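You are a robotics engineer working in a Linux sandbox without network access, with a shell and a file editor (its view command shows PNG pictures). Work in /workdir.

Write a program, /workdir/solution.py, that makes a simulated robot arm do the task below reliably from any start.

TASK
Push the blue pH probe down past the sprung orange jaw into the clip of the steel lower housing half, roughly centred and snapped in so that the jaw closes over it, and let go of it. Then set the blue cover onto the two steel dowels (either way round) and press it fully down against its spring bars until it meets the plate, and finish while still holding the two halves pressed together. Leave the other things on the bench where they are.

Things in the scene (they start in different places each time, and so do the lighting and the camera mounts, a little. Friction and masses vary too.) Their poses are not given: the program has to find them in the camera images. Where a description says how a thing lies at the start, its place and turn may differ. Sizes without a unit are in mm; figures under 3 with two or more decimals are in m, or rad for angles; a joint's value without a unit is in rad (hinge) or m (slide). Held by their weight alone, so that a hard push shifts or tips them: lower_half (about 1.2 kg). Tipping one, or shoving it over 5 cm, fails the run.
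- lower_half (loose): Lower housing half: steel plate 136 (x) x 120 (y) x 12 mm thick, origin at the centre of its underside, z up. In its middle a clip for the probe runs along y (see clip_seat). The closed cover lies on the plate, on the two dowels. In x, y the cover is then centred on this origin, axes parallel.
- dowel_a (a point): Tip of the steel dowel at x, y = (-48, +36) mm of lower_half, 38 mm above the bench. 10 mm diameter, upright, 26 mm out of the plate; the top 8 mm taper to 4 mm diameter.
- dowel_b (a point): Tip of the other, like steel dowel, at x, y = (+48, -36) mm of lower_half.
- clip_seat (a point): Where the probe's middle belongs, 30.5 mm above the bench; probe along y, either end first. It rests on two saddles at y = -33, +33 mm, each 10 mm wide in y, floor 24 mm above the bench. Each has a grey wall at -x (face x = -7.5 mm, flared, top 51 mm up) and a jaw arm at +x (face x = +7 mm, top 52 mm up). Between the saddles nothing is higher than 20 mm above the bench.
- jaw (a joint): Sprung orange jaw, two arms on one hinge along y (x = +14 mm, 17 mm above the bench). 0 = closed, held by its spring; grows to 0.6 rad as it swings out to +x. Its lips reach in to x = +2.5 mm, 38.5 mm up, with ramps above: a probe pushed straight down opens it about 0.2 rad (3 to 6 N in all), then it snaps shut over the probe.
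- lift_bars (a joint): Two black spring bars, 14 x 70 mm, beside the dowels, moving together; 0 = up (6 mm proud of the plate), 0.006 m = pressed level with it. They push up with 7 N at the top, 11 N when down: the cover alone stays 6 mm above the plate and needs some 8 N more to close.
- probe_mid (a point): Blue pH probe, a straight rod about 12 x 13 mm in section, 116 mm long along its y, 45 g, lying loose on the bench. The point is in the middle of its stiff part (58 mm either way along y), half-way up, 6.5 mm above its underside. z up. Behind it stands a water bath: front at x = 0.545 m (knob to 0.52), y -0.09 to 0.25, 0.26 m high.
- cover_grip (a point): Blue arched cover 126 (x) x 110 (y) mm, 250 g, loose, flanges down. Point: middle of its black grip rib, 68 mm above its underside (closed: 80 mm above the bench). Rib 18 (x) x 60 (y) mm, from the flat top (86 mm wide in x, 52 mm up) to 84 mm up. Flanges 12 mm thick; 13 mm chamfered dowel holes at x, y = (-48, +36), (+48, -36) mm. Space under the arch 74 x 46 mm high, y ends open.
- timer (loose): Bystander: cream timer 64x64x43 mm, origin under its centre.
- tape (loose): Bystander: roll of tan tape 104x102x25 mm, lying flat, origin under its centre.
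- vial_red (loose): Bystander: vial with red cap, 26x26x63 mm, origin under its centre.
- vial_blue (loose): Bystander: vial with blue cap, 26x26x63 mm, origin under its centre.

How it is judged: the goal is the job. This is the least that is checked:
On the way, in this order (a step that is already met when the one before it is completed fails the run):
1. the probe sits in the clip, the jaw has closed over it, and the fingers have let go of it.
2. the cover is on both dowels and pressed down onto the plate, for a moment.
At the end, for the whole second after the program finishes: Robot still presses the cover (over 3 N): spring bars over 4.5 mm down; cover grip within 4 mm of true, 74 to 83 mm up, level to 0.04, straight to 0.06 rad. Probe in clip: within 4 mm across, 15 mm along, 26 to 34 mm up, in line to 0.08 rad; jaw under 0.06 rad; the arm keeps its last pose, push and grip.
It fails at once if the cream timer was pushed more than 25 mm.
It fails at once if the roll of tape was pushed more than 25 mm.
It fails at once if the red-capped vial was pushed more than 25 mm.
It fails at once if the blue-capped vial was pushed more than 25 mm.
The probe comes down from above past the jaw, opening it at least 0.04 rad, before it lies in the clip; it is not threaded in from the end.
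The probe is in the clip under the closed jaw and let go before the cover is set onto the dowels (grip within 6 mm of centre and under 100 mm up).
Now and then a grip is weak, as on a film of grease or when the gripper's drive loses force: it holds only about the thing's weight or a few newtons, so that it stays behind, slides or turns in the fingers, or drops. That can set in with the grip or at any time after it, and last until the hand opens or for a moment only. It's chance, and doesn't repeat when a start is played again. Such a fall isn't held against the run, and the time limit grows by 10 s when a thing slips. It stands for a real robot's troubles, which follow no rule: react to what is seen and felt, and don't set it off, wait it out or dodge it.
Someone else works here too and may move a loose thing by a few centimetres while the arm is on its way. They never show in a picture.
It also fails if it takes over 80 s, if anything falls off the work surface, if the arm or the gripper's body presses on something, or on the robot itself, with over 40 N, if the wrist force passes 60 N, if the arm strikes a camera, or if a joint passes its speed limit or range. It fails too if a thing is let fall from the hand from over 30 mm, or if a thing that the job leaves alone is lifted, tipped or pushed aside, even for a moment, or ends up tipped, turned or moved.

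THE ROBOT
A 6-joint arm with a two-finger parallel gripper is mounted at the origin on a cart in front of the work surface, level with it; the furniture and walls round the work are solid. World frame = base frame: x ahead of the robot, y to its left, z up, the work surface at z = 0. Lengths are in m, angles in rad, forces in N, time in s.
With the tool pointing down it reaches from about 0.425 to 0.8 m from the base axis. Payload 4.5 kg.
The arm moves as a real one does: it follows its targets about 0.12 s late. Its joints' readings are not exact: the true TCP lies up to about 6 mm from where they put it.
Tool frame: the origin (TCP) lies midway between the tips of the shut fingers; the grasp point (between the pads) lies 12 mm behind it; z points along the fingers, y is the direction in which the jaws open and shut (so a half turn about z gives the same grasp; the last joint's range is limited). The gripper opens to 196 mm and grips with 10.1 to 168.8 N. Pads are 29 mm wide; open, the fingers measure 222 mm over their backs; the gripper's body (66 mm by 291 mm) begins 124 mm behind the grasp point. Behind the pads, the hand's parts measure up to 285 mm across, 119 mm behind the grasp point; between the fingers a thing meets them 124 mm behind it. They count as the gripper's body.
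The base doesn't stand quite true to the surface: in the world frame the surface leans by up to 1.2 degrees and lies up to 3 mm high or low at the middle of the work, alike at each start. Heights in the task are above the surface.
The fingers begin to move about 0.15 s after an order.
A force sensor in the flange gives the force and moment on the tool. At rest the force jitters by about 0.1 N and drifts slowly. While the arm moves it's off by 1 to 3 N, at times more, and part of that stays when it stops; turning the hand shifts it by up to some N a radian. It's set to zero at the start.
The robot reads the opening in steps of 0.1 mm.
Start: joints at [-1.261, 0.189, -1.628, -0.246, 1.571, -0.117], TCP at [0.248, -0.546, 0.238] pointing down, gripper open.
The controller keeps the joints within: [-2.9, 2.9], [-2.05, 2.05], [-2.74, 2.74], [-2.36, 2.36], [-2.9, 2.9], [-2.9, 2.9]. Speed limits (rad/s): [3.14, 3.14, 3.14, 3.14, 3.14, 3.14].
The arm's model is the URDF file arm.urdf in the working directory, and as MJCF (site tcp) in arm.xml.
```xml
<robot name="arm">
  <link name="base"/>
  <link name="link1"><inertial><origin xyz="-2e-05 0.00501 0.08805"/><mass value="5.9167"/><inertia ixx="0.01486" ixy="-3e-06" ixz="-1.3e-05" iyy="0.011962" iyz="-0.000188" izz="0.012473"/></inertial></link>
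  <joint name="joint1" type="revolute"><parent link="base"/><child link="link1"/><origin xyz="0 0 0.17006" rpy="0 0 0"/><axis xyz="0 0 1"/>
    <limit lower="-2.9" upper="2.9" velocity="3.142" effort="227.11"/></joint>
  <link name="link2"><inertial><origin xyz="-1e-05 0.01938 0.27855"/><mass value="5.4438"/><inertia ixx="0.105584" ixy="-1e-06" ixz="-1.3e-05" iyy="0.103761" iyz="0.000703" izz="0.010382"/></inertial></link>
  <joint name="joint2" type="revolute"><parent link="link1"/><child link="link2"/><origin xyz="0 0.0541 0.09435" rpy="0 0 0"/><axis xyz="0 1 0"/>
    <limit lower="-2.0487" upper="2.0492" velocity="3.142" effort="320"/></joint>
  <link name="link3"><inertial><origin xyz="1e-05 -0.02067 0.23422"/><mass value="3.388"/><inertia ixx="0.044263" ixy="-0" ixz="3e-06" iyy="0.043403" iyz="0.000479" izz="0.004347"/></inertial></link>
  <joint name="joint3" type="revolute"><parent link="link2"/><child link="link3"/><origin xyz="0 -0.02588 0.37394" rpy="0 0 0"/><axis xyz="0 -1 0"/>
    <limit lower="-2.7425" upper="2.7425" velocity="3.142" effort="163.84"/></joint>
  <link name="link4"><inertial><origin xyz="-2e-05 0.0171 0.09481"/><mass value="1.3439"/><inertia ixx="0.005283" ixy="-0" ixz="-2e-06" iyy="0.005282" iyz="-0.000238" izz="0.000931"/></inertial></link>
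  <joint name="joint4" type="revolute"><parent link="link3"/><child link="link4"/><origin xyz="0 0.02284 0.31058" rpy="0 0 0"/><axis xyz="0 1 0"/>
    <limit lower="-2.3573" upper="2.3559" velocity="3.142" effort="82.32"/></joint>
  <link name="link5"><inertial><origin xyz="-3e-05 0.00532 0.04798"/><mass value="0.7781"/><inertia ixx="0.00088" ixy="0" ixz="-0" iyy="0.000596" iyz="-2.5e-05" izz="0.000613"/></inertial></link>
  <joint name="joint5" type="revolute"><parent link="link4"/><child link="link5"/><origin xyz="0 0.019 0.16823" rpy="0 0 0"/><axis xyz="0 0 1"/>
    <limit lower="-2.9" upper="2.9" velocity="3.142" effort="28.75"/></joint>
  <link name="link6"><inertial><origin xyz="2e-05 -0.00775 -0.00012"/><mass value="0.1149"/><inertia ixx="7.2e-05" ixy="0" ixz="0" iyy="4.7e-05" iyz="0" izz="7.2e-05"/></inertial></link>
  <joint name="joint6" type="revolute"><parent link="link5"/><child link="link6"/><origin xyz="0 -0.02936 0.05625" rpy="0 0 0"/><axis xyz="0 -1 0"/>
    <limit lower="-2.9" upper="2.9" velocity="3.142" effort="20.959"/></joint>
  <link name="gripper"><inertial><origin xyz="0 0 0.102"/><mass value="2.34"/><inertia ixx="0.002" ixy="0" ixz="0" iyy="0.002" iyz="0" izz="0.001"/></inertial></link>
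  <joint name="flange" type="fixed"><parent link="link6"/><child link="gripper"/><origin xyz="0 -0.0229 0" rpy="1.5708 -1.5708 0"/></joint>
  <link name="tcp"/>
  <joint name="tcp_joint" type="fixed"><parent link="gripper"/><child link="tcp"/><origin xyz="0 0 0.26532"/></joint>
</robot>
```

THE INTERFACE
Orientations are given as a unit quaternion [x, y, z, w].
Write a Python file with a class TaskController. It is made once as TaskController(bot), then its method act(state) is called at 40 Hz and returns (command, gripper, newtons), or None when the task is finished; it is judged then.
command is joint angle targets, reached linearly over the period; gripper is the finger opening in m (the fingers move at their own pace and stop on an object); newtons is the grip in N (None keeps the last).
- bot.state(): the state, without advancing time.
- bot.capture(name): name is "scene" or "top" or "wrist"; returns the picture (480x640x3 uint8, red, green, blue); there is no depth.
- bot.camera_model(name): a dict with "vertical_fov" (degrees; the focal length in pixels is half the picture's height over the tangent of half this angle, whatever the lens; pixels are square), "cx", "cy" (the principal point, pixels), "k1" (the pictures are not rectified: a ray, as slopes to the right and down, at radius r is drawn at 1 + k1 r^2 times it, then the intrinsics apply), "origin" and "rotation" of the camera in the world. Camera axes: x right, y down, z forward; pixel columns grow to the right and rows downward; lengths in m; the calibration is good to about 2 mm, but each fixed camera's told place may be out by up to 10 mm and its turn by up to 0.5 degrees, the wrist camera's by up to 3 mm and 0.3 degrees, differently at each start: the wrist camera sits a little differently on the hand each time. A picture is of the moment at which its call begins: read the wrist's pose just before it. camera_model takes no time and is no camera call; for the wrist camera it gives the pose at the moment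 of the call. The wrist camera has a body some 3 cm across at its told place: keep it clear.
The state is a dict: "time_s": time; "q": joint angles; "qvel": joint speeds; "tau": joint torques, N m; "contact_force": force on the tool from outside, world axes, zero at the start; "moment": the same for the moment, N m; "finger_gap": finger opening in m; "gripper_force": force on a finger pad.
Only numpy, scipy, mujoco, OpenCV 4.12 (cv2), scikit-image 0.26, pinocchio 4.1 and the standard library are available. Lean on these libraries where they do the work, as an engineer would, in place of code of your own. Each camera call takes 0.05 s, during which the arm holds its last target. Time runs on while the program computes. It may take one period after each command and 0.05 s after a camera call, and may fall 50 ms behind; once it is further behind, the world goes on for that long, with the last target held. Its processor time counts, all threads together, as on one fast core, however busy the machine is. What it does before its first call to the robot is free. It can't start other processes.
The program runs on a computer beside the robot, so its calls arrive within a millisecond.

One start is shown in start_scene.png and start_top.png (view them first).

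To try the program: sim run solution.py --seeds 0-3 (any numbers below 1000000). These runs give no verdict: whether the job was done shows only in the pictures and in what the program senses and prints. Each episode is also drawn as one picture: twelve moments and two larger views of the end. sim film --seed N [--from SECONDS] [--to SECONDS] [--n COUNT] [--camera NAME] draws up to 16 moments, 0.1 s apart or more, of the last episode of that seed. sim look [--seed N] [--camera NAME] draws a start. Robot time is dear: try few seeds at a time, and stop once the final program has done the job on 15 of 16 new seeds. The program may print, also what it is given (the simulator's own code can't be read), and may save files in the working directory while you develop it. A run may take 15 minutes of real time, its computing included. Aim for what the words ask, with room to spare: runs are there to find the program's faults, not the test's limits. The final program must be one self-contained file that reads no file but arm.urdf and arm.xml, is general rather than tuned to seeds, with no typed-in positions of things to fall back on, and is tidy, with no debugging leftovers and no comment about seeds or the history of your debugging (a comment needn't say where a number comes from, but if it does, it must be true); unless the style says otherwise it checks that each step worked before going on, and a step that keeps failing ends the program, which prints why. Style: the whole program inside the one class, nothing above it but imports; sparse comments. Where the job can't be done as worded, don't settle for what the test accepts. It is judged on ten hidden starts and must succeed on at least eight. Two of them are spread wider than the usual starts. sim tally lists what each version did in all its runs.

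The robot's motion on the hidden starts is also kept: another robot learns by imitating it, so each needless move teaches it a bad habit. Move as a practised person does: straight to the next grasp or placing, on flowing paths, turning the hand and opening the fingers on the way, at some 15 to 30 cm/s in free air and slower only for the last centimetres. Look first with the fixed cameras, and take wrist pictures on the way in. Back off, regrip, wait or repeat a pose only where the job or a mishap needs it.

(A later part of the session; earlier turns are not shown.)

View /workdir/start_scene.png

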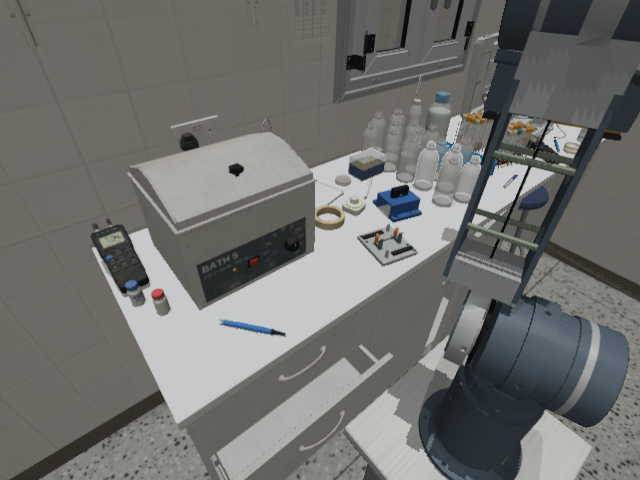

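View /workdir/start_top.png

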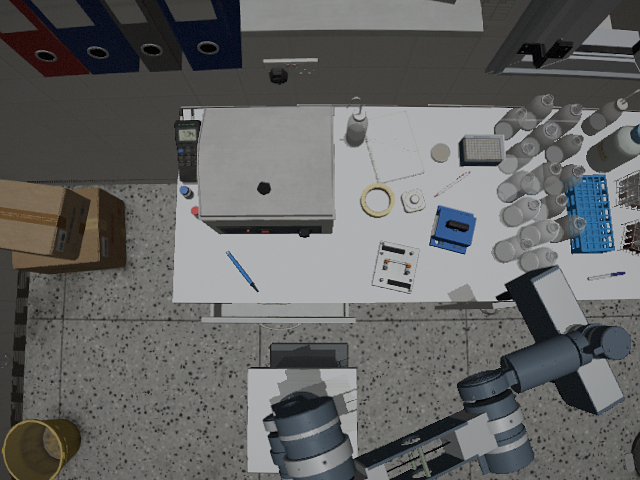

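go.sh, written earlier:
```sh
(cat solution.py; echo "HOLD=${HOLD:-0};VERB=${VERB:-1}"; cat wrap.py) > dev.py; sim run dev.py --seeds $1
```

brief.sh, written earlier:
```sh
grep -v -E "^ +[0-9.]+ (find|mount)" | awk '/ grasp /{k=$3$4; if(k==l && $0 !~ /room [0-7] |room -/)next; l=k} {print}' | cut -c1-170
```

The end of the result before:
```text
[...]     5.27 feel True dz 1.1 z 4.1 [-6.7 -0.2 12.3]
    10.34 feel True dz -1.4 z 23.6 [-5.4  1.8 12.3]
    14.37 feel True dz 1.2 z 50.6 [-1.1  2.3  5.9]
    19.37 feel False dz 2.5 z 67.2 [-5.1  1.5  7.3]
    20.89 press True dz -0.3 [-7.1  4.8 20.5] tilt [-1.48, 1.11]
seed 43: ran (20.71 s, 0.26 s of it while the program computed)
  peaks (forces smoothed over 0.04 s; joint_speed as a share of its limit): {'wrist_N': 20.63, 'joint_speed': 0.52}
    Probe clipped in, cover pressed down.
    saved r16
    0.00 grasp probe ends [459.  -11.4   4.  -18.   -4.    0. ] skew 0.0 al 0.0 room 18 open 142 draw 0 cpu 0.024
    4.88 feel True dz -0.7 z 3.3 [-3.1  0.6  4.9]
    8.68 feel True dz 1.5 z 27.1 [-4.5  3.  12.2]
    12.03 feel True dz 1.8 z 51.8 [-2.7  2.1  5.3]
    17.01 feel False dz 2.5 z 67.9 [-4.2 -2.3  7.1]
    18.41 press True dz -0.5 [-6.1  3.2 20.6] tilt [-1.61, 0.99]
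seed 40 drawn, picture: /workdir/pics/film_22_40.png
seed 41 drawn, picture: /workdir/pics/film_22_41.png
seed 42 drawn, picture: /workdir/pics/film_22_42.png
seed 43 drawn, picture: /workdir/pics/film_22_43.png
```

```bash
cd /workdir && cat -n solution.py | sed -n 1,460p
```

```bash
cd /workdir && cat -n solution.py | sed -n 461,900p; cat go.sh brief.sh; ls
```

```text
     1	import itertools
     2	from collections import deque
     3	from types import SimpleNamespace
     4	
     5	import cv2
     6	import mujoco
     7	import numpy as np
     8	from scipy.spatial.transform import Rotation
     9	
    10	
    11	class TaskController:
    12	    """Clips the pH probe into the lower housing half, then presses the cover on.
    13	
    14	    Frames are 4x4 matrices; a pose is (x, y, z, yaw, pitch, roll). The hand frame sits at
    15	    the TCP, z up the fingers, x towards the wrist camera. Boxes are (low, high) corners in mm.
    16	    The job is one generator that yields once per control period.
    17	    """
    18	
    19	    DT = 0.025
    20	    FREE_SPEED, TURN_SPEED = 0.28, 1.6
    21	    TRIES = 5
    22	    PROBE_WIDTH, PROBE_LENGTH, PROBE_HALF = 0.012, 0.116, 0.0065
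    23	    SEAT_Z, PLATE_Z, ROOF_Z, RIB_WIDTH = 0.0305, 0.012, 0.052, 0.018
    24	    BENCH_HIGHEST = 0.003
    25	    PRESS_FORCE = 22.0
    26	    FLIP = np.diag([1.0, -1.0, -1.0])
    27	
    28	    # The last stretch to each goal. way: legs of (back, up, speed); looks: distances from the
    29	    # goal at which to take wrist pictures; feel: height from which on contact is expected.
    30	    STAGES = {
    31	        "probe": dict(way=[(0.03, 0.12, 0.28), (0.008, 0.055, 0.16), (0, 0.024, 0.1), (0, 0.01, 0.04),
    32	                           (0, 0.003, 0.014), (0, -0.012, 0.007)], looks=(0.2, 0.12, 0.06), feel=0.012),
    33	        "clip": dict(way=[(0.012, 0.085, 0.28), (0, 0.05, 0.13), (0, 0.028, 0.07), (0, 0.005, 0.025),
    34	                          (0, -0.004, 0.012)], looks=(0.16, 0.1, 0.062), feel=0.03),
    35	        "cover": dict(way=[(0.03, 0.085, 0.28), (0, 0.055, 0.14), (0, 0.02, 0.1), (0, 0.008, 0.04),
    36	                           (0, 0.003, 0.016), (0, -0.01, 0.008)], looks=(0.13, 0.085, 0.055), feel=0.01),
    37	        "dowels": dict(way=[(0.075, 0.056, 0.28), (0.025, 0.054, 0.16), (0, 0.048, 0.1), (0, 0.033, 0.05),
    38	                            (0, 0.008, 0.024), (0, 0.001, 0.012)], looks=(0.13, 0.075), feel=0.034),
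    39	    }
    40	
    41	    DETOURS = [{}, dict(bow=0.03), dict(arch=0.18), dict(bow=0.06), dict(bow=0.04, arch=0.18), dict(height=0.18),
    42	               dict(lane=0.42), dict(bow=0.06, height=0.18), dict(lane=0.42, height=0.18)]
    43	
    44	    BATH = [(545, -90, 0), (900, 250, 260)]
    45	    KNOB = [(520, -45, 0), (545, 20, 120)]
    46	    BOTTLES = [(410, -900, 0), (900, -585, 165)]
    47	    FURNITURE = [BATH, KNOB, BOTTLES]
    48	    FITTINGS = [[(-53, 31, 0), (-43, 41, 38)], [(43, -41, 0), (53, -31, 38)],
    49	                [(-18, 28, 0), (18, 38, 52)], [(-18, -38, 0), (18, -28, 52)]]
    50	    SHAPES = {
    51	        "plate": dict(colour="dark", level=0.017, rest=0.0, lowest=-0.01, support=0.86, area=(500, 12000),
    52	                      boxes=[[(41, -17, 12), (55, 53, 18)], [(-55, -53, 12), (-41, 17, 18)]], gaps=[]),
    53	        "cover": dict(colour="blue", level=0.04, rest=0.0, lowest=-0.006, support=0.75, area=(4000, 40000),
    54	                      boxes=[[(33, -55, 0), (63, 55, 12)], [(-63, -55, 0), (-33, 55, 12)],
    55	                             [(37, -55, 12), (43, 55, 52)], [(-43, -55, 12), (-37, 55, 52)],
    56	                             [(-43, -54.7, 46), (43, 54.7, 51.5)]],
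    57	                      gaps=[[(-9, -30, 52), (9, 30, 82)]]),
    58	        "probe": dict(colour="blue", level=0.0, rest=0.0065, lowest=0.016, support=0.75, area=(500, 3500),
    59	                      boxes=[[(-5.5, -56.7, -1), (5.5, 56.7, 1)]], gaps=[]),
    60	    }
    61	
    62	    def __init__(self, bot):
    63	        cv2.setNumThreads(1)
    64	        self.bot = bot
    65	        self.model = mujoco.MjModel.from_xml_path("arm.xml")
    66	        self.data = mujoco.MjData(self.model)
    67	        self.shapes = {name: self._shape(**spec) for name, spec in self.SHAPES.items()}
    68	        self.body_points = np.vstack(
    69	            [self._wire([(-33, -146, 131), (33, 146, 240)]),
    70	             self._wire([(50, -35, 228), (87, 1, 264)]),
    71	             self._wire([(-45, -45, 240), (45, 45, 370)])])
    72	        self.finger_points = self._wire([(-14.5, 0, 0), (14.5, 13, 131)])
    73	        self.weights = np.hanning(20)[1:-1] / np.hanning(20).sum()
    74	        self.mount_fix = np.eye(4)
    75	        self.things, self.height_doubt, self.vials = {}, {}, {}
    76	        self.held, self.jaw_side = None, 0
    77	        self.route, self.catch_up = [], 0
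    78	        self.wrenches = deque(maxlen=10)
    79	        self.opening, self.grip = 0.196, 30.0
    80	        self.command = None
    81	        self.script = self._job()
    82	
    83	    def act(self, state):
    84	        self.state = state
    85	        self.hand = self._hand_frame(state["q"])
    86	        self.force = np.array(state["contact_force"])
    87	        self.wrenches.append(np.r_[self.force, state["moment"]])
    88	        if self.command is None:
    89	            self.command = np.array(state["q"])
    90	            self._halt(self._pose(self.hand))
    91	        try:
    92	            next(self.script)
    93	        except StopIteration:
    94	            return None
    95	        except RuntimeError as reason:
    96	            print(f"Stopped: {reason}")
    97	            return None
    98	        for _ in range(1 + self.catch_up):
    99	            self._advance()
   100	        self.catch_up = 0
   101	        joints = np.clip(self._joints(self._frame(self.target)), *self._joint_range(0.02))
   102	        step = joints - self.command
   103	        self.command = self.command + step / max(1.0, np.abs(step).max() / (2.8 * self.DT))
   104	        return self.command, self.opening, self.grip
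   105	
   106	    # ---- the job
   107	
   108	    def _job(self):
   109	        self._survey()
   110	        yield from self._glance("probe", self._apply(self.things["plate"], self.shapes["plate"].corners.mean(1)))
   111	        for name, place in (("probe", self._clip_probe), ("cover", self._close_cover)):
   112	            for _ in range(self.TRIES):
   113	                trouble = (yield from self._pick(name)) or (yield from place())
   114	                if not trouble:
   115	                    break
   116	                self._report(trouble)
   117	                yield from self._find_again(name)
   118	            else:
   119	                raise RuntimeError(f"the {name} failed {self.TRIES} times, last: {trouble}")
   120	        print("Probe clipped in, cover pressed down.")
   121	
   122	    def _survey(self):
   123	        top = self._picture("top")
   124	        self._calibrate_mount(self._picture("wrist"))
   125	        for name in self.shapes:
   126	            if not (self._find(name, top) or self._find(name, self._picture("scene"))):
   127	                raise RuntimeError(f"the {name} is not to be seen")
   128	        self.height_doubt = {"plate": 0.008, "cover": 0.008, "probe": 0.0005}
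   129	        self._spot_vials(top)
   130	
   131	    def _glance(self, name, points):
   132	        """Sets off for a thing and pictures the lower half in passing, once `points` come into sight."""
   133	        grasp = self._choose_grasp(name)
   134	        self.route = self._travel(self._legs(grasp.pose, name)[0][0])
   135	        while self.route and self.hand[1, 3] < points[:, 1].max() + 0.08:
   136	            if self.hand[2, 3] > 0.105:
   137	                self.opening = grasp.opening
   138	            if self.hand[2, 3] > 0.08 and self._in_sight(points):
   139	                view = yield from self._picture_on_the_move()
   140	                self._track("plate", view)
   141	                return view
   142	            yield
   143	        return None
   144	
   145	    def _pick(self, name):
   146	        """Grips the thing; returns what went wrong, if anything."""
   147	        self.grasp = self._choose_grasp(name)
   148	        self.opening, self.grip = self.grasp.opening, 35.0 if name == "probe" else 60.0
   149	
   150	        def look(view):
   151	            if not self._track(name, view):
   152	                return None
   153	            self._spot_vials(view)
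   154	            self.grasp = self._choose_grasp(name, self.grasp)
   155	            self.opening = self.grasp.opening
   156	            return self.grasp.pose
   157	
   158	        trouble = yield from self._approach(self.grasp.pose, name, look)
   159	        if trouble:
   160	            return f"{trouble} on the way to the {name}"
   161	        grasp, tare = self.grasp, self._tare()
   162	        if grasp.perched:
   163	            self.route = [(self.goal, 0.014)]
   164	        if (yield from self._feel(4.0, tare)):
   165	            self._halt_at(self.hand[2, 3] + (0.0014 if name == "probe" else 0.0008))
   166	            # Fingertips that still rub would jam as they close.
   167	            for _ in range(16):
   168	                yield
   169	                if self.force[2] - tare[2] < 6.0:
   170	                    break
   171	        self.route = [(self.lead - [grasp.draw, 0, 0, 0, 0, 0], 0.06)]
   172	        gap = yield from self._close()
   173	        if abs(gap - grasp.width) < 0.004 and self.state["gripper_force"] < 0.5 * self.grip:
   174	            self._report(f"the grip on the {name} is weak, gripping again")
   175	            yield from self._let_go()
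   176	            gap = yield from self._close()
   177	        if abs(gap - grasp.width) > 0.004:
   178	            return f"the fingers closed to {gap * 1000:.0f} mm on the {name}"
   179	        self.held = SimpleNamespace(name=name, frame=self._shift(0, 0, -0.0007) @ grasp.frame)
   180	        return None
   181	
   182	    def _report(self, text):
   183	        print(f"{self.state['time_s']:.1f} s: {text}")
   184	
   185	    def _clip_probe(self):
   186	        if self.grasp.along:
   187	            yield from self._lay_in_the_open()
   188	            return "the probe was hemmed in and had to be moved into the open first"
   189	        trouble = yield from self._carry("clip", self.grasp.in_place)
   190	        if trouble:
   191	            return trouble
   192	        tare = self._tare()
   193	        for limit in (11.0, 17.0, 24.0):
   194	            stopped = yield from self._feel(limit, tare)
   195	            height = self.hand[2, 3] - self.goal[2]
   196	            if not stopped or height < 0.003:
   197	                break
   198	            self._halt_at(self.hand[2, 3] - 0.001)
   199	            self.route = [(self._off(self.goal, 0, -0.004), 0.012)]
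   200	        self._halt_at(self.hand[2, 3])
   201	        self.things["probe"] = self.hand @ self.held.frame
   202	        yield from self._let_go()
   203	        if not stopped or not -0.0025 < height < 0.005:
   204	            return "the probe did not come to rest on the saddles"
   205	        self.height_doubt["probe"] = 0.015
   206	        view = yield from self._glance("cover", self._apply(self.things["probe"], np.array([[0, -0.06, 0], [0, 0.06, 0]])))
   207	        if view and not self.grasp.in_place and self._track("probe", view):
   208	            if not self._in_place("probe") or self._on_plate("probe")[2, 3] > self.SEAT_Z + 0.0035:
   209	                return "the probe is not down in the clip"
   210	        return None
   211	
   212	    def _lay_in_the_open(self):
   213	        """Carries the probe to the free strip before the bath, pointing at it."""
   214	        lean = self._pose(self.hand)[4:]
   215	        spots = [np.r_[self.BATH[0][0] / 1000 - 0.115, y, self.target[2], 0, lean] for y in (0.21, 0.15, 0.27)]
   216	        spot = max(spots, key=lambda pose: min(self._room(pose, 0.12), 0.02))
   217	        self.route = self._travel(self._off(spot, 0, 0.1)) + [(self._off(spot, 0, 0.012), 0.12)]
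   218	        yield from self._settle()
   219	
   220	    def _on_plate(self, name):
   221	        return np.linalg.inv(self.things["plate"]) @ self.things[name]
   222	
   223	    def _in_place(self, name):
   224	        """Whether the thing lies over its place on the lower half and needs only pushing down."""
   225	        frame = self._on_plate(name)
   226	        x, y, z = np.abs(frame[:3, 3])
   227	        if name == "probe":
   228	            return x < 0.006 and y < 0.023 and abs(frame[0, 1]) < 0.1
   229	        return max(x, y) < 0.004 and z < 0.026 and abs(frame[0, 1]) < 0.05
   230	
   231	    def _close_cover(self):
   232	        for attempt in range(3):
   233	            trouble = yield from self._carry("dowels", self.grasp.in_place and attempt == 0)
   234	            if trouble:
   235	                return trouble
   236	            tare = self._tare()
   237	            yield from self._feel(14.0, tare)
   238	            if self.hand[2, 3] - self.goal[2] < 0.012 and (yield from self._press(tare)):
   239	                return None
   240	            self._halt_at(self.hand[2, 3] + 0.002)
   241	            if not self._holding():
   242	                return "the cover slipped out of the fingers"
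   243	            self._report("the cover did not go down, looking again")
   244	        raise RuntimeError("the cover does not go down on the dowels")
   245	
   246	    def _press(self, tare):
   247	        """Presses, tilting the cover until it bears evenly; true if it is then steadily down."""
   248	        self._halt_at(max(self.target[2], self.hand[2, 3] - 0.001))
   249	        cover, tilt, steady = self._frame(self.target) @ self.held.frame, np.zeros(3), 0
   250	        for tick in range(int(5 / self.DT)):
   251	            force, moment = np.split(self.wrenches[-1] - tare, 2)
   252	            flange = self._apply(self.hand, np.array([0, 0, 0.26532]))
   253	            moment = (moment + np.cross(flange - cover[:3, 3], force)) * [1, 1, 0]
   254	            error = self.PRESS_FORCE - force[2]
   255	            cover[2, 3] -= self.DT * (0.0003 * error + 0.0006 * max(0, error - 10))
   256	            tilt = np.clip(tilt + 0.03 * self.DT * moment, -0.04, 0.04)
   257	            tilted = cover.copy()
   258	            tilted[:3, :3] = Rotation.from_rotvec(tilt).as_matrix() @ cover[:3, :3]
   259	            self._halt(self._pose(tilted @ np.linalg.inv(self.held.frame)))
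   260	            even = np.linalg.norm(moment) < 0.3 or tick * self.DT > 2.5
   261	            steady = steady + 1 if abs(error) < 3 and even else 0
   262	            if steady > 10:
   263	                return self.hand[2, 3] - self.goal[2] < 0.005 and self._holding()
   264	            yield
   265	        return False
   266	
   267	    def _carry(self, stage, in_place):
   268	        """Brings the held thing over its place on the lower half."""
   269	        name = self.held.name
   270	        turn = self._choose_turn(name, self.held.frame, self.target)[1]
   271	        if in_place:
   272	            turn = (0.0 if (self.hand @ self.held.frame)[:3, 0] @ self.things["plate"][:3, 0] > 0 else np.pi), 0.0
   273	
   274	        def look(view):
   275	            self._track_held(view)
   276	            if not self._track("plate", view):
   277	                return None
   278	            self.jaw_side = self.jaw_side or self._jaw_side(view)
   279	            return self._place_pose(name, self.held.frame, turn)
   280	
   281	        goal = self._place_pose(name, self.held.frame, turn)
   282	        if in_place:
   283	            self.goal, depth = goal, self.STAGES[stage]["way"][-1][1]
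   284	            self.route = [(np.r_[goal[:2], self.target[2], goal[3:]], 0.02), (self._off(goal, 0, depth), 0.012)]
   285	            return None
   286	        trouble = yield from self._approach(goal, stage, look)
   287	        return trouble and f"{trouble} while carrying the {name}"
   288	
   289	    def _holding(self):
   290	        return self.state["finger_gap"] > self.grasp.width - 0.004
   291	
   292	    def _close(self):
   293	        self.opening = max(0.0, self.grasp.width - 0.03)
   294	        gaps = deque(maxlen=14)
   295	        for _ in range(80):
   296	            yield
   297	            gaps.append(self.state["finger_gap"])
   298	            firm = self.state["gripper_force"] > 0.8 * self.grip and np.ptp(list(gaps)[-3:]) < 0.0003
   299	            if len(gaps) > 6 and firm or len(gaps) == gaps.maxlen and np.ptp(gaps) < 0.0003:
   300	                break
   301	        return gaps[-1]
   302	
   303	    def _let_go(self):
   304	        self.held = None
   305	        self.opening = self.grasp.width + 0.02
   306	        for _ in range(30):
   307	            if self.state["finger_gap"] > self.grasp.width + 0.006:
   308	                break
   309	            yield
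   310	
   311	    def _find_again(self, name):
   312	        """After a mishap: frees the hand, rises and looks for the thing."""
   313	        self._halt(self.target)
   314	        if self.held:
   315	            self.things[name] = self.hand @ self.held.frame
   316	            if self._holding():
   317	                yield from self._set_down()
   318	        yield from self._let_go()
   319	        self.opening = max(self.opening, self.grasp.opening)
   320	        here = self._pose(self.hand)
   321	        above = self._off(np.r_[here[:2], 0.17 if name == "probe" else 0.21, here[3], 0, 0], 0.04, 0)
   322	        above[0] = min(above[0], 0.45) if above[1] > -0.2 else above[0]
   323	        above[:2] *= max(1.0, 0.4 / np.hypot(*above[:2]))
   324	        self.route = self._travel(above)
   325	        yield from self._settle()
   326	        for camera in ("wrist", "top", "scene"):
   327	            view = self._picture(camera)
   328	            if camera == "wrist":
   329	                self._track("plate", view)
   330	            if self._find(name, view):
   331	                return
   332	        self.route = self._travel(np.array([0.3, 0.3 if here[1] < -0.05 else -0.4, 0.24, 0, 0, 0]))
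   333	        yield from self._settle()
   334	        if not any(self._find(name, self._picture(camera)) for camera in ("top", "scene")):
   335	            raise RuntimeError(f"the {name} is lost")
   336	
   337	    def _set_down(self):
   338	        yield from self._wait(0.3)
   339	        self.route = [(self._off(self.target, 0, -self.target[2] - 0.01), 0.012)]
   340	        yield from self._feel(5.0, self._tare())
   341	        self._halt_at(self.hand[2, 3] + 0.001)
   342	        yield from self._wait(0.15)
   343	
   344	    # ---- choosing grasps
   345	
   346	    def _choose_grasp(self, name, current=None):
   347	        """The plainest grasp that clears the surroundings, here and at the lower half.
   348	
   349	        The hand is too wide to grip the probe squarely near the bath. There it leans away,
   350	        comes in askew so that the closing pads swing the probe round, or takes it by the ends.
   351	        As a last resort it grips off centre, only to move the probe into the open.
   352	        """
   353	        thing, in_place = self.things[name], self._in_place(name)
   354	        kinds, leans = [(False, 0.0, 0.0)], [0.0, 0.12, -0.12, 0.24]
   355	        if name == "probe" and in_place:
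   356	            frame = self._on_plate(name)
   357	            frame[1, 3], frame[2, 3] = np.clip(frame[1, 3], -0.007, 0.007), np.clip(frame[2, 3], self.SEAT_Z, 0.04)
   358	            thing = self.things["plate"] @ frame
   359	        elif name == "probe":
   360	            kinds = ([(False, skew, 0.0) for skew in np.arange(-4, 5) * 0.2]
   361	                     + [(True, skew, 0.0) for skew in (-0.08, 0, 0.08)]
   362	                     + [(False, skew, along) for skew in (-0.3, 0, 0.3) for along in (-0.042, 0.042)])
   363	            leans = np.arange(-1, 6) * 0.07
   364	        perched = thing[2, 3] > self.shapes[name].rest + 0.014
   365	        heading = np.arctan2(thing[1, 1], thing[0, 1])
   366	        options = []
   367	        for (by_ends, skew, along), lean, half in itertools.product(kinds, leans, (0, 1)):
   368	            turn = (half + 0.5 * by_ends) * np.pi
   369	            yaw = self._unwrap(heading + turn + skew, thing[:3, 3])
   370	            cost = 0.7 * by_ends + abs(skew) * (3 if by_ends or perched else 1) + 1.5 * abs(lean) + 5 * bool(along)
   371	            cost += 0.08 * abs(yaw - (0.0 if by_ends else np.pi / 2))
   372	            cost += 0.08 * abs(yaw - self.target[3])
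   373	            if current:
   374	                cost += 1.2 * abs(yaw - current.pose[3]) + 1.6 * abs(lean + current.pose[4])
   375	            options.append((cost, by_ends, skew, along, lean, turn))
   376	        best, wanted = None, 0.007 if current else 0.014
   377	        for _, *option in sorted(options):
   378	            grasp = self._grasp(name, thing, *option)
   379	            grasp.perched, grasp.in_place = perched, in_place
   380	            if grasp.along and best.room > 0.004:
   381	                break
   382	            grasp.room = np.inf
   383	            for room in self._grasp_rooms(name, grasp):
   384	                grasp.room = min(grasp.room, room)
   385	                if best and grasp.room <= best.room:
   386	                    break
   387	            else:
   388	                best = grasp
   389	                if best.room >= wanted:
   390	                    break
   391	        return best
   392	
   393	    def _grasp_rooms(self, name, grasp):
   394	        yield self._room(grasp.pose, grasp.opening)
   395	        yield self._reach_room(self._off(grasp.pose, 0.008, 0.05))
   396	        for other, boxes in (("plate", self.FITTINGS), ("cover", self.SHAPES["cover"]["boxes"])):
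   397	            frame = np.linalg.inv(self.things[other]) @ self._frame(grasp.pose)
   398	            if name == "probe" and np.linalg.norm(frame[:2, 3]) < 0.2:
   399	                yield self._distance(self._apply(frame, self._fingers(grasp.opening)), np.array(boxes) / 1000) + 0.004
   400	        if grasp.draw:
   401	            yield 0.03 - grasp.draw
   402	        if grasp.skew and not grasp.by_ends:
   403	            swung = self._apply(self._frame(grasp.pose) @ grasp.frame, np.outer(np.linspace(-0.06, 0.06, 13), [0, 1, 0]))
   404	            yield self._distance(swung - [grasp.draw, 0, 0], np.array([self.BATH, self.KNOB]) / 1000) + 0.0105
   405	            for vial in self.vials.values():
   406	                yield np.linalg.norm(swung[:, :2] - vial, axis=1).min() - 0.025
   407	        if not grasp.along:
   408	            yield self._choose_turn(name, grasp.frame, grasp.pose)[0] + 0.006
   409	
   410	    def _grasp(self, name, thing, by_ends, skew, along, lean, turn):
   411	        width = self.RIB_WIDTH if name == "cover" else self.PROBE_LENGTH if by_ends else self.PROBE_WIDTH
   412	        height = self.ROOF_Z if name == "cover" else -self.PROBE_HALF
   413	        local = self._frame([0, along, height + 0.0145 * abs(np.sin(lean)), turn + np.pi / 2, -lean, 0])
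   414	        pose = self._pose(thing @ local)
   415	        pose[3] = self._unwrap(pose[3] + skew, pose)
   416	        span, draw = width, 0.0
   417	        if skew and not by_ends:
   418	            span = (width + 0.029 * abs(np.sin(skew))) / np.cos(skew)
   419	            ends = self._apply(self._frame(pose) @ np.linalg.inv(local), np.array([[0, -0.064, 0], [0, 0.064, 0]]))
   420	            x, y, _ = ends[ends[:, 0].argmax()]
   421	            (front, right, _), (_, left, _) = np.array(self.BATH) / 1000
   422	            draw = max(0.0, x - front) if right - 0.01 < y < left + 0.01 else 0.0
   423	        return SimpleNamespace(pose=pose, frame=np.linalg.inv(local), width=width, opening=span + 0.026,
   424	                               draw=draw, by_ends=by_ends, skew=skew, along=along)
   425	
   426	    def _place_pose(self, name, held, turn):
   427	        """The probe is aimed a little towards the jaw, which yields, and away from the wall."""
   428	        spot = [0.0005 * self.jaw_side, 0, self.SEAT_Z] if name == "probe" else [0, 0, self.PLATE_Z]
   429	        seat = self._frame([*spot, *turn, 0])
   430	        return self._pose(self.things["plate"] @ seat @ np.linalg.inv(held))
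   431	
   432	    def _choose_turn(self, name, held, start):
   433	        """Which way round to place the thing: (room, turn). The camera had best face left or ahead."""
   434	        by_ends, options = abs(held[1, 1]) > 0.7, []
   435	        for turn in itertools.product((0.0, np.pi), (0.0, 0.12, -0.12) if by_ends else (0.0,)):
   436	            pose = self._place_pose(name, held, turn)
   437	            room = self._room(pose, 0.136 if by_ends else 0.04)
   438	            cost = 0.2 * abs(pose[3] - start[3]) - np.sin(pose[3]) - np.cos(pose[3]) + abs(turn[1])
   439	            options.append((-min(room, 0.008), cost, room, turn))
   440	        return min(options)[2:]
   441	
   442	    def _room(self, pose, opening, reach=True):
   443	        """Clearance of the hand from the furniture and vials, and of the arm from its limits."""
   444	        parts = [self.body_points, self._fingers(opening)]
   445	        if self.held and not reach:
   446	            parts.append(self._apply(self.held.frame, self.shapes[self.held.name].edges[::6, 0]))
   447	        points = self._apply(self._frame(pose), np.vstack(parts))
   448	        boxes = [np.array(box) / 1000 for box in self.FURNITURE]
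   449	        boxes += [np.array([[x - 0.013, y - 0.013, 0], [x + 0.013, y + 0.013, 0.063]]) for x, y in self.vials.values()]
   450	        room = self._distance(points, boxes)
   451	        return min(room, self._reach_room(pose)) if reach else room
   452	
   453	    @staticmethod
   454	    def _distance(points, boxes):
   455	        points = np.ascontiguousarray(points.T)
   456	        return min(np.maximum(low[:, None] - points, points - high[:, None]).max(0).min() for low, high in boxes)
   457	
   458	    def _fingers(self, opening):
   459	        finger = self.finger_points + [0, opening / 2, 0]
   460	        return np.vstack([finger, finger * [1, -1, 1]])
```

```text
   461	
   462	    def _reach_room(self, pose):
   463	        joints = self._joints(self._frame(pose))
   464	        low, high = self._joint_range(0.0)
   465	        return 0.25 * min((joints - low).min(), (high - joints).min()) - 0.002
   466	
   467	    # ---- motion
   468	
   469	    def _approach(self, goal, stage, look):
   470	        """Flies to the goal, correcting it by `look` at wrist pictures; returns what went wrong."""
   471	        way, looks = self.STAGES[stage]["way"], list(self.STAGES[stage]["looks"])
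   472	        self.goal, seen, detours, last_look = goal, False, 0, -np.inf
   473	
   474	        def set_course(first):
   475	            legs = self._legs(self.goal, stage)[first:]
   476	            self.route = self._travel(legs[0][0]) + legs[1:]
   477	
   478	        if np.linalg.norm(self.target[:3] - goal[:3]) < looks[-1] + 0.015:
   479	            self.route = self._travel(self._legs(goal, stage)[0][0])
   480	            yield from self._settle()
   481	        set_course(0)
   482	        while looks or self.target[2] > self.goal[2] + self.STAGES[stage]["feel"]:
   483	            if self.held and not self._holding():
   484	                return "a slip"
   485	            if np.linalg.norm(np.maximum(self.force - self.wrenches[0][:3], [-np.inf, -np.inf, 0])) > 13:
   486	                self._halt(self._off(self._pose(self.hand), 0, 0.004))
   487	                yield from self._wait(0.2)
   488	                return "a bump"
   489	            distance = np.linalg.norm(self.hand[:3, 3] - self.goal[:3])
   490	            if len(looks) > 1 and distance < looks[1]:
   491	                looks.pop(0)
   492	            if looks and distance < looks[0] and self.state["time_s"] > last_look + 0.2:
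   493	                reach, last_look = looks.pop(0), self.state["time_s"]
   494	                goal = look((yield from self._picture_on_the_move()))
   495	                if goal is not None:
   496	                    change, self.goal, seen = goal - self.goal, goal, True
   497	                    legs_before = len(self.route) - len(way)
   498	                    new_grasp, low = abs(change[3]) > 0.3, legs_before < -1
   499	                    if new_grasp or low and (np.linalg.norm(change[:2]) > 0.007 or abs(change[3]) > 0.12):
   500	                        if low:
   501	                            self._halt(self.target)
   502	                        set_course(0 if self.held or new_grasp else 1)
   503	                        looks, detours = looks or [reach + 0.01], detours + 1
   504	                    else:
   505	                        self.route = [(pose + change * min(1, (i + 1) / max(1, legs_before)), speed)
   506	                                      for i, (pose, speed) in enumerate(self.route)]
   507	                        self.lead = self.lead + change * (legs_before < 0)
   508	                if not seen and len(looks) <= (0 if self.held else 1) or detours > 4:
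   509	                    return "no clear sight"
   510	            yield
   511	        return None
   512	
   513	    def _travel(self, end):
   514	        """Route to `end`: up, across and round the bath, as low and direct as there is room for."""
   515	        start, best = self.lead, None
   516	        if np.linalg.norm(end[:2] - start[:2]) < 0.06 and abs(end[3] - start[3]) < 0.4:
   517	            return [(np.r_[start[:2], max(start[2], end[2] - 0.006), start[3:]], 0.2), (end, 0.15)]
   518	        opening = self.grasp.width if self.held else self.opening
   519	        wanted = min(0.02, self._room(end, opening, reach=False) - 0.002)
   520	        for detour in self.DETOURS:
   521	            poses = [self._within_reach(pose) for pose in self._path(start, end, **detour)]
   522	            room = min(self._room(pose, opening, reach=False) for pose in poses[1:-1])
   523	            if best is None or room > best[0] + 0.003:
   524	                best = room, poses
   525	            if room > wanted:
   526	                break
   527	        first, *between, last = best[1]
   528	        first[:2], first[3:], last[:2], last[3:] = start[:2], start[3:], end[:2], end[3:]
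   529	        return [(first, 0.22)] + [(pose, self.FREE_SPEED) for pose in [*between, last]] + [(end, 0.17)]
   530	
   531	    @staticmethod
   532	    def _path(start, end, bow=0.0, arch=0.0, height=0.0, lane=None):
   533	        """Poses that bow towards the robot, arch up, keep to a height, or square off along a lane in x."""
   534	        first = np.r_[start[:2], max(start[2], min(end[2], 0.12) - 0.012, height), start[3:]]
   535	        last = np.r_[end[:2], max(end[2], height), end[3:]]
   536	        count = int(max(np.linalg.norm((last - first)[:2]) / 0.035, abs(last[3] - first[3]) / 0.2)) + 4
   537	        shares = np.linspace(0, 1, count)
   538	        bulge = 1 - (2 * shares - 1) ** 4
   539	        poses = first + np.outer(shares, last - first)
   540	        poses[:, 0] -= np.clip(poses[:, 0] - 0.4, 0, bow * bulge)
   541	        poses[:, 2] += np.maximum(0, arch - poses[:, 2]) * bulge
   542	        if lane:
   543	            poses[:, 0] = np.minimum(poses[:, 0], lane)
   544	            poses = np.vstack([np.linspace(first, poses[0], 3)[:-1], poses, np.linspace(poses[-1], last, 3)[1:]])
   545	        return poses
   546	
   547	    def _legs(self, goal, stage):
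   548	        """The last stretch to a goal, coming in more steeply where there is no room to hang back."""
   549	        way, opening = self.STAGES[stage]["way"], self.grasp.width if self.held else self.opening
   550	        wanted = min(0.018, self._room(goal, opening, reach=False) - 0.002)
   551	        for share in (1.0, 0.6, 0.3, 0.0):
   552	            legs = [(self._off(goal, share * back, up), speed) for back, up, speed in way]
   553	            if self._room(legs[0][0] * [1, 1, 0.9, 1, 1, 1], opening, reach=False) > wanted:
   554	                break
   555	        return legs
   556	
   557	    def _within_reach(self, pose):
   558	        """Leans the hand less, or keeps it farther out, where the elbow would fold too far."""
   559	        pose = pose.copy()
   560	        for _ in range(25):
   561	            if self._joints(self._frame(pose))[2] > -2.68:
   562	                break
   563	            pose[4:] *= 0.9
   564	            pose[:2] *= 1.002
   565	        return pose
   566	
   567	    def _feel(self, limit, tare):
   568	        """Follows the route down; true if it stopped at a force of `limit` before the end."""
   569	        while self.route or self.target[2] > self.lead[2] + 0.0003:
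   570	            force = self.force - tare[:3]
   571	            if force[2] > limit or np.linalg.norm(force) > limit + 12:
   572	                return True
   573	            yield
   574	        return False
   575	
   576	    def _tare(self):
   577	        return np.median(self.wrenches, axis=0)
   578	
   579	    def _advance(self):
   580	        """Moves a lead point along the route; the target is its smoothed trail."""
   581	        time = self.DT
   582	        while self.route and time > 0:
   583	            pose, speed = self.route[0]
   584	            rest = pose - self.lead
   585	            needed = max(np.linalg.norm(rest[:3]) / speed, np.linalg.norm(rest[3:]) / self.TURN_SPEED)
   586	            if needed <= time:
   587	                self.route.pop(0)
   588	            self.lead = self.lead + rest * (time / max(needed, time))
   589	            time -= needed
   590	        self.trail.append(self.lead)
   591	        target = self.weights @ np.array(self.trail)
   592	        self.moving = np.abs(target - self.target).max() > 1e-5
   593	        self.target = target
   594	
   595	    def _halt(self, pose):
   596	        self.route, self.moving = [], False
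   597	        self.lead, self.target = pose.copy(), pose.copy()
   598	        self.trail = deque([self.lead] * len(self.weights), maxlen=len(self.weights))
   599	
   600	    def _halt_at(self, height):
   601	        self._halt(np.r_[self.target[:2], height, self.target[3:]])
   602	
   603	    def _settle(self):
   604	        yield
   605	        while self.route or self.moving:
   606	            yield
   607	
   608	    def _wait(self, seconds):
   609	        for _ in range(round(seconds / self.DT)):
   610	            yield
   611	
   612	    # ---- kinematics
   613	
   614	    def _hand_frame(self, joints):
   615	        self.data.qpos[:] = joints
   616	        mujoco.mj_kinematics(self.model, self.data)
   617	        frame = np.eye(4)
   618	        frame[:3, :3] = self.data.site("tcp").xmat.reshape(3, 3) @ self.FLIP
   619	        frame[:3, 3] = self.data.site("tcp").xpos
   620	        return frame
   621	
   622	    def _joints(self, frame):
   623	        """Closed-form inverse kinematics, elbow up."""
   624	        upper, fore = 0.37394, 0.31058
   625	        x, y, z = (frame[:3, :3] @ self.FLIP).T
   626	        wrist = frame[:3, 3] - 0.31758 * z
   627	        pan = np.arctan2(wrist[1], wrist[0]) - np.arcsin(0.07006 / np.hypot(*wrist[:2]))
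   628	        out, side = np.array([[np.cos(pan), np.sin(pan), 0], [-np.sin(pan), np.cos(pan), 0]])
   629	        slope = np.arctan2(-z[2], z @ out)
   630	        link = out * np.sin(slope) + [0, 0, np.cos(slope)]
   631	        joint = wrist - 0.22448 * link
   632	        r, h = joint @ out, joint[2] - 0.26441
   633	        elbow = np.arccos(np.clip((r * r + h * h - upper ** 2 - fore ** 2) / (2 * upper * fore), -1, 1))
   634	        lift = np.arctan2(r, h) - np.arctan2(fore * np.sin(elbow), upper + fore * np.cos(elbow))
   635	        return np.array([pan, lift, -elbow, slope - lift - elbow, np.arccos(-z @ side), np.arctan2(-y @ link, x @ link)])
   636	
   637	    def _joint_range(self, margin):
   638	        return self.model.jnt_range[:, 0] + margin, self.model.jnt_range[:, 1] - margin
   639	
   640	    @staticmethod
   641	    def _frame(pose):
   642	        frame = np.eye(4)
   643	        frame[:3, :3] = Rotation.from_euler("ZYX", pose[3:]).as_matrix()
   644	        frame[:3, 3] = pose[:3]
   645	        return frame
   646	
   647	    def _pose(self, frame):
   648	        yaw, pitch, roll = Rotation.from_matrix(frame[:3, :3]).as_euler("ZYX")
   649	        return np.r_[frame[:3, 3], self._unwrap(yaw, frame[:3, 3]), pitch, roll]
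   650	
   651	    @staticmethod
   652	    def _unwrap(yaw, point):
   653	        """The equivalent yaw that lies within the last joint's turn at this point."""
   654	        middle = np.arctan2(point[1], point[0]) - 0.14
   655	        return middle + (yaw - middle + np.pi) % (2 * np.pi) - np.pi
   656	
   657	    @staticmethod
   658	    def _off(pose, back, up):
   659	        return pose + [-back * np.cos(pose[3]), -back * np.sin(pose[3]), up, 0, 0, 0]
   660	
   661	    def _shift(self, x, y, z):
   662	        return self._frame([x, y, z, 0, 0, 0])
   663	
   664	    @staticmethod
   665	    def _apply(frame, points):
   666	        return points @ frame[:3, :3].T + frame[:3, 3]
   667	
   668	    # ---- shapes
   669	
   670	    @staticmethod
   671	    def _corners(box):
   672	        return np.array(list(itertools.product(*np.transpose(box)))) / 1000
   673	
   674	    @staticmethod
   675	    def _edges(box, spacing):
   676	        """Points along a box's edges, each with the edge's direction and its two faces' normals."""
   677	        box, rows, axes = np.array(box) / 1000, [], np.eye(3)
   678	        for along, i, j in itertools.product(range(3), (0, 1), (0, 1)):
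   679	            a, b = (along + 1) % 3, (along + 2) % 3
   680	            count = max(1, round((box[1, along] - box[0, along]) / spacing))
   681	            for t in np.linspace(*box[:, along], 2 * count + 1)[1::2]:
   682	                point = t * axes[along] + box[i, a] * axes[a] + box[j, b] * axes[b]
   683	                rows.append([point, axes[along], (2 * i - 1) * axes[a], (2 * j - 1) * axes[b]])
   684	        return np.array(rows)
   685	
   686	    def _wire(self, box):
   687	        return np.vstack([self._corners(box), self._edges(box, 0.016)[:, 0]])
   688	
   689	    def _shape(self, boxes, gaps, spacing=0.0025, **traits):
   690	        return SimpleNamespace(corners=np.array([self._corners(box) for box in boxes + gaps]), solid=len(boxes),
   691	                               edges=np.vstack([self._edges(box, spacing) for box in boxes]), **traits)
   692	
   693	    def _finger_boxes(self, gap, length):
   694	        pad, finger = (gap * 500, gap * 500 + 2, 3), (gap * 500 + 2, gap * 500 + 13, 0)
   695	        return [[(-14.5, min(side * inner, side * outer), tip), (14.5, max(side * inner, side * outer), length)]
   696	                for side in (-1, 1) for inner, outer, tip in (pad, finger)]
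   697	
   698	    # ---- vision
   699	
   700	    def _camera(self, name):
   701	        model = self.bot.camera_model(name)
   702	        frame = np.eye(4)
   703	        frame[:3, :3] = Rotation.from_quat(model["rotation"]).as_matrix()
   704	        frame[:3, 3] = model["origin"]
   705	        view = SimpleNamespace(frame=frame, focal=240 / np.tan(np.radians(model["vertical_fov"]) / 2),
   706	                               centre=np.array([model["cx"], model["cy"]]), k1=model["k1"], wrist=name == "wrist")
   707	        state = self.bot.state()
   708	        view.hand, view.gap, view.joints = self._hand_frame(state["q"]), state["finger_gap"], self.data.xpos.copy()
   709	        if view.wrist:
   710	            view.frame = view.hand @ self.mount_fix @ np.linalg.inv(view.hand) @ frame
   711	        return view
   712	
   713	    def _picture(self, name):
   714	        view = self._camera(name)
   715	        return self._digest(view, self.bot.capture(name))
   716	
   717	    def _picture_on_the_move(self):
   718	        """Runs a period ahead before the picture and after it, to make up for the pause."""
   719	        self.catch_up = 1
   720	        yield
   721	        self.catch_up = 1
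   722	        return self._picture("wrist")
   723	
   724	    def _digest(self, view, image):
   725	        """Adds the colour maps, and the mask of what the hand leaves open to view."""
   726	        view.open = self._open_mask(view)
   727	        image = image[:len(view.open)]
   728	        pixels = image[::8, ::8].reshape(-1, 3)
   729	        white = np.median(pixels[pixels.min(1) >= np.percentile(pixels.min(1), 92)], axis=0)
   730	        red, green, blue = (image[..., i] * np.float32(white.mean() / white[i]) for i in range(3))
   731	        grey = (red + green + blue) / 3
   732	        surround = cv2.morphologyEx(grey, cv2.MORPH_CLOSE, np.ones((45, 45) if view.wrist else (11, 11), np.uint8),
   733	                                    borderType=cv2.BORDER_CONSTANT, borderValue=255)
   734	        blueness = blue - red
   735	        if view.wrist:
   736	            # The opening removes the thin guard prongs beyond the probe's stiff part.
   737	            blueness = cv2.morphologyEx(blueness, cv2.MORPH_OPEN, cv2.getStructuringElement(cv2.MORPH_ELLIPSE, (7, 7)))
   738	        is_blue = blueness > 0.08 * (blue + red) + 6
   739	        darkness = np.clip((0.85 - grey / (surround + 1)) / 0.45, 0, 1) * ~is_blue
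   740	        view.levels = {"blue": blueness, "dark": -grey, "red": red - blue}
   741	        view.masks = {"blue": is_blue.astype(np.float32), "dark": darkness,
   742	                      "red": (red > 1.5 * np.maximum(green, blue) + 10).astype(np.float32)}
   743	        return view
   744	
   745	    def _project(self, view, points):
   746	        local = (points - view.frame[:3, 3]) @ view.frame[:3, :3]
   747	        ray = local[..., :2] / np.maximum(local[..., 2:], 0.01)
   748	        square = np.minimum((ray * ray).sum(-1, keepdims=True), 1.2)
   749	        return ray * (1 + view.k1 * square) * view.focal + view.centre
   750	
   751	    def _ground(self, view, pixels, height):
   752	        drawn = ray = (pixels - view.centre) / view.focal
   753	        for _ in range(5):
   754	            ray = drawn / (1 + view.k1 * (ray * ray).sum(-1, keepdims=True))
   755	        ray = np.c_[ray, np.ones(len(ray))] @ view.frame[:3, :3].T
   756	        return view.frame[:3, 3] + ray * (height - view.frame[2, 3]) / ray[:, 2:]
   757	
   758	    def _in_sight(self, points):
   759	        view = self._camera("wrist")
   760	        return self._sample(cv2.erode(self._open_mask(view), np.ones((9, 9), np.uint8)), self._project(view, points)[None]).all()
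   761	
   762	    def _open_mask(self, view):
   763	        """The part of the picture that the robot itself does not hide."""
   764	        if not view.wrist:
   765	            mask, cube = np.ones((480, 640), np.uint8), self._corners([(-55,) * 3, (55,) * 3])
   766	            links = [np.vstack([a + cube, b + cube]) for a, b in itertools.pairwise(view.joints[3:])]
   767	            self._paint(mask, [self._project(view, part) for part in links + [self._apply(view.hand, self.body_points)]], 0)
   768	            return mask
   769	        edge = self._project(view, self._apply(view.hand, np.array([0.033, -0.017, 0.131])))
   770	        mask = np.ones((int(edge[1]) - 2, 640), np.uint8)
   771	        fingers = np.array([self._corners(box) for box in self._finger_boxes(view.gap, 100)])
   772	        self._paint(mask, self._project(view, self._apply(view.hand, fingers)), 0)
   773	        return cv2.erode(mask, np.ones((5, 7), np.uint8))
   774	
   775	    @staticmethod
   776	    def _paint(image, hulls, value):
   777	        for hull in hulls:
   778	            cv2.fillConvexPoly(image, cv2.convexHull(np.round(hull * 16).astype(np.int32)), value, shift=4)
   779	
   780	    def _silhouette(self, shape, corners, size):
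   781	        image = np.zeros(size, np.uint8)
   782	        self._paint(image, corners[:shape.solid], 1)
   783	        self._paint(image, corners[shape.solid:], 0)
   784	        return image
   785	
   786	    @staticmethod
   787	    def _sample(image, pixels, how=cv2.INTER_NEAREST):
   788	        return cv2.remap(image, pixels.astype(np.float32), None, how)
   789	
   790	    def _blobs(self, view, colour, height, areas):
   791	        """Centres of the patches of a colour on the bench whose area, in mm^2, is within `areas`."""
   792	        _, _, stats, centres = cv2.connectedComponentsWithStats((view.masks[colour] > 0.4) & view.open)
   793	        if len(stats) < 2:
   794	            return []
   795	        spots, right, below = (self._ground(view, centres[1:] + step, height) for step in ([0, 0], [1, 0], [0, 1]))
   796	        area = stats[1:, 4] * np.linalg.norm(np.cross(right - spots, below - spots), axis=1) * 1e6
   797	        x, y = spots[:, 0], spots[:, 1]
   798	        in_bath = (x > 0.535) & (y > -0.09) & (y < 0.24)
   799	        on_bench = (x > 0.32) & (x < 0.76) & (y > -0.62) & (y < 0.45) & ~in_bath
   800	        return spots[on_bench & (area > areas[0]) & (area < areas[1])]
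   801	
   802	    def _spot_vials(self, view):
   803	        for colour in ("red", "blue"):
   804	            for spot in self._blobs(view, colour, 0.058, (300, 1000)):
   805	                across, along, _ = np.abs(self._apply(np.linalg.inv(self.things["probe"]), spot))
   806	                known = self.vials.get(colour, spot[:2])
   807	                if spot[1] > 0 and (across > 0.025 or along > 0.075) and np.linalg.norm(spot[:2] - known) < 0.05:
   808	                    self.vials[colour] = spot[:2]
   809	
   810	    def _find(self, name, view):
   811	        """Looks for the thing anywhere in the picture."""
   812	        shape, best = self.shapes[name], (0.42, None)
   813	        clear = self._without(view, "cover", self.things["cover"]) if name == "probe" else view.open
   814	        reach, turns = 0.06 if name == "plate" else 0.03, np.arange(30) * np.pi / 30
   815	        for height in shape.rest + np.array([self.BENCH_HIGHEST, 0.03] if view.wrist else [self.BENCH_HIGHEST]):
   816	            for spot in self._blobs(view, shape.colour, height + shape.level, shape.area):
   817	                if best[0] < 0.65 or view.wrist or np.linalg.norm(spot[:2] - best[1][:2, 3]) > 0.08:
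   818	                    match = self._match(shape, view, clear, self._shift(*spot[:2], height), reach, turns)
   819	                    best = max(best, match, key=lambda m: m[0])
   820	        if best[1] is None:
   821	            return False
   822	        self.things[name], self.height_doubt[name] = best[1], 0.03
   823	        return not view.wrist or self._track(name, view)
   824	
   825	    def _without(self, view, name, frame):
   826	        """The open part of the picture, less what the named thing covers."""
   827	        clear = view.open.copy()
   828	        self._paint(clear, self._project(view, self._apply(frame, self.shapes[name].corners)), 0)
   829	        return cv2.erode(clear, np.ones((7, 7), np.uint8))
   830	
   831	    def _track(self, name, view):
   832	        """Updates a thing on the bench from a wrist picture, near where it was last seen."""
   833	        shape, doubt = self.shapes[name], self.height_doubt[name]
   834	        clear = self._without(view, self.held.name, view.hand @ self.held.frame) if self.held else view.open
   835	        match = self._match(shape, view, clear, self.things[name], 0.06, np.arange(-5, 6) * 0.09)[1]
   836	        best, tilt = None, 0.15 if name == "cover" and doubt > 0.02 else 1e-4
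   837	        for guess in (match, self.things[name]):
   838	            fit = self._fit(shape, view, clear, guess, [0.02, 0.02, doubt, tilt, tilt, 0.2], int(12 + 400 * doubt))
   839	            if fit and (fit.height_doubt > 0.005 or fit.frame[2, 3] < shape.lowest):
   840	                # A partly hidden thing looks small and so too low, which the fingers must not trust.
   841	                if fit.height_doubt <= 0.005:
   842	                    guess = self._shift(0, 0, min(0, shape.rest + self.BENCH_HIGHEST - guess[2, 3])) @ guess
   843	                fit = self._fit(shape, view, clear, guess, [0.02, 0.02, 1e-4, 1e-4, 1e-4, 0.2], 12)
   844	                if fit:
   845	                    fit.height_doubt = doubt
   846	            if fit and fit.support > shape.support and fit.count > 36 and (not best or fit.support > best.support + 0.02):
   847	                best = fit
   848	        if best:
   849	            self.things[name], self.height_doubt[name] = best.frame, np.hypot(best.height_doubt, 0.001)
   850	        return best is not None
   851	
   852	    def _jaw_side(self, view):
   853	        """+1 if the orange jaw shows on the +x side of the lower half's frame, -1 if opposite, else 0."""
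   854	        spots = np.array(list(itertools.product((-1, 1), (0.006, 0.008, 0.01), (-0.033, 0.033))))
   855	        points = np.c_[spots[:, 0] * spots[:, 1], spots[:, 2], np.full(len(spots), 0.048)]
   856	        pixels = self._project(view, self._apply(self.things["plate"], points))[None]
   857	        vote = np.maximum(self._sample(view.levels["red"], pixels)[0], 0) @ spots[:, 0]
   858	        return np.sign(vote) * (abs(vote) > 80)
   859	
   860	    def _track_held(self, view):
   861	        """Measures how the thing sits in the hand, trying first what a firm grip allows."""
   862	        if self.held.name == "cover":
   863	            spreads = [0.002, 0.01, 0.002, 0.02, 1e-4, 0.02], [0.002, 0.02, 0.03, 0.2, 1e-4, 0.02]
   864	        elif self.grasp.by_ends:
   865	            spreads = ([0.005, 0.001, 0.0003, 1e-4, 1e-4, 0.1],)
   866	        else:
   867	            spreads = ([0.003, 0.02, 0.0003, 1e-4, 1e-4, 0.01],)
   868	        for spread in spreads:
   869	            fit = self._fit(self.shapes[self.held.name], view, view.open, view.hand @ self.held.frame, spread, 24)
   870	            if fit and fit.support > 0.75 and fit.count > 15:
   871	                self.held.frame = np.linalg.inv(view.hand) @ fit.frame
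   872	                return
   873	
   874	    def _calibrate_mount(self, view):
   875	        """Corrects the wrist camera's told place by where it sees the fingertips."""
   876	        shape = self._shape(self._finger_boxes(view.gap, 30), [], 0.0015, colour="dark")
   877	        fit = self._fit(shape, view, np.ones_like(view.open), view.hand, [0.003, 0.003, 0.003, 1e-4, 1e-4, 0.005], 12, 0.1)
   878	        if fit and fit.support > 0.5:
   879	            self.mount_fix = np.linalg.inv(fit.frame) @ view.hand
   880	
   881	    def _match(self, shape, view, clear, guess, reach, turns):
   882	        """Template search over x, y and yaw in a plan view of the picture: (score, frame)."""
   883	        step, half = 0.002, 48
   884	        wide = half + int(reach / step)
   885	        origin = np.r_[guess[:2, 3], guess[2, 3] + shape.level]
   886	        axis = np.arange(-wide, wide + 1) * step
   887	        pixels = self._project(view, origin + np.dstack([*np.meshgrid(axis, axis), np.zeros((len(axis),) * 2)]))
   888	        plan = (2 * self._sample(view.masks[shape.colour], pixels) - 1) * self._sample(clear, pixels)
   889	        shifts = axis[half:-half]
   890	        bias = 0.5 * np.hypot(*np.meshgrid(shifts, shifts))
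   891	        eye, best = view.frame[:3, 3], (-np.inf, None)
   892	        for turn in turns:
   893	            frame = guess @ self._frame([0, 0, 0, turn, 0, 0])
   894	            rays = self._apply(frame, shape.corners) - eye
   895	            flat = eye + rays * (origin[2] - eye[2]) / rays[..., 2:]
   896	            inside = self._silhouette(shape, (flat - origin)[..., :2] / step + half, (2 * half + 1,) * 2)
   897	            rim = cv2.dilate(inside, np.ones((9, 9), np.uint8)) - inside
   898	            template = (inside / inside.sum() - rim / rim.sum()).astype(np.float32) / 2
   899	            _, score, _, (i, j) = cv2.minMaxLoc(cv2.matchTemplate(plan, template, cv2.TM_CCORR) - bias)
   900	            if score > best[0]:
(cat solution.py; echo "HOLD=${HOLD:-0};VERB=${VERB:-1};INJ='$INJ'"; cat wrap.py) > dev.py; sim run dev.py --seeds $1
grep -v -E "^ +[0-9.]+ (find|mount)" | awk '/ grasp /{k=$3$4; if(k==l && $0 !~ /room [0-7] |room -/)next; l=k} {print}' | cut -c1-170
arm.urdf
arm.xml
brief.sh
d
dev.py
ed.py
go.sh
lib0.py
looks
m.png
mc.py
p.png
p0.py
p1.py
pics
plot.py
rp.py
show.py
solution.py
start_scene.png
start_top.png
t1.py
t10.py
t2.py
t3.py
t4.py
t5.py
t6.py
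t7.py
t8.py
t9.py
wrap.py
xbase.py
```

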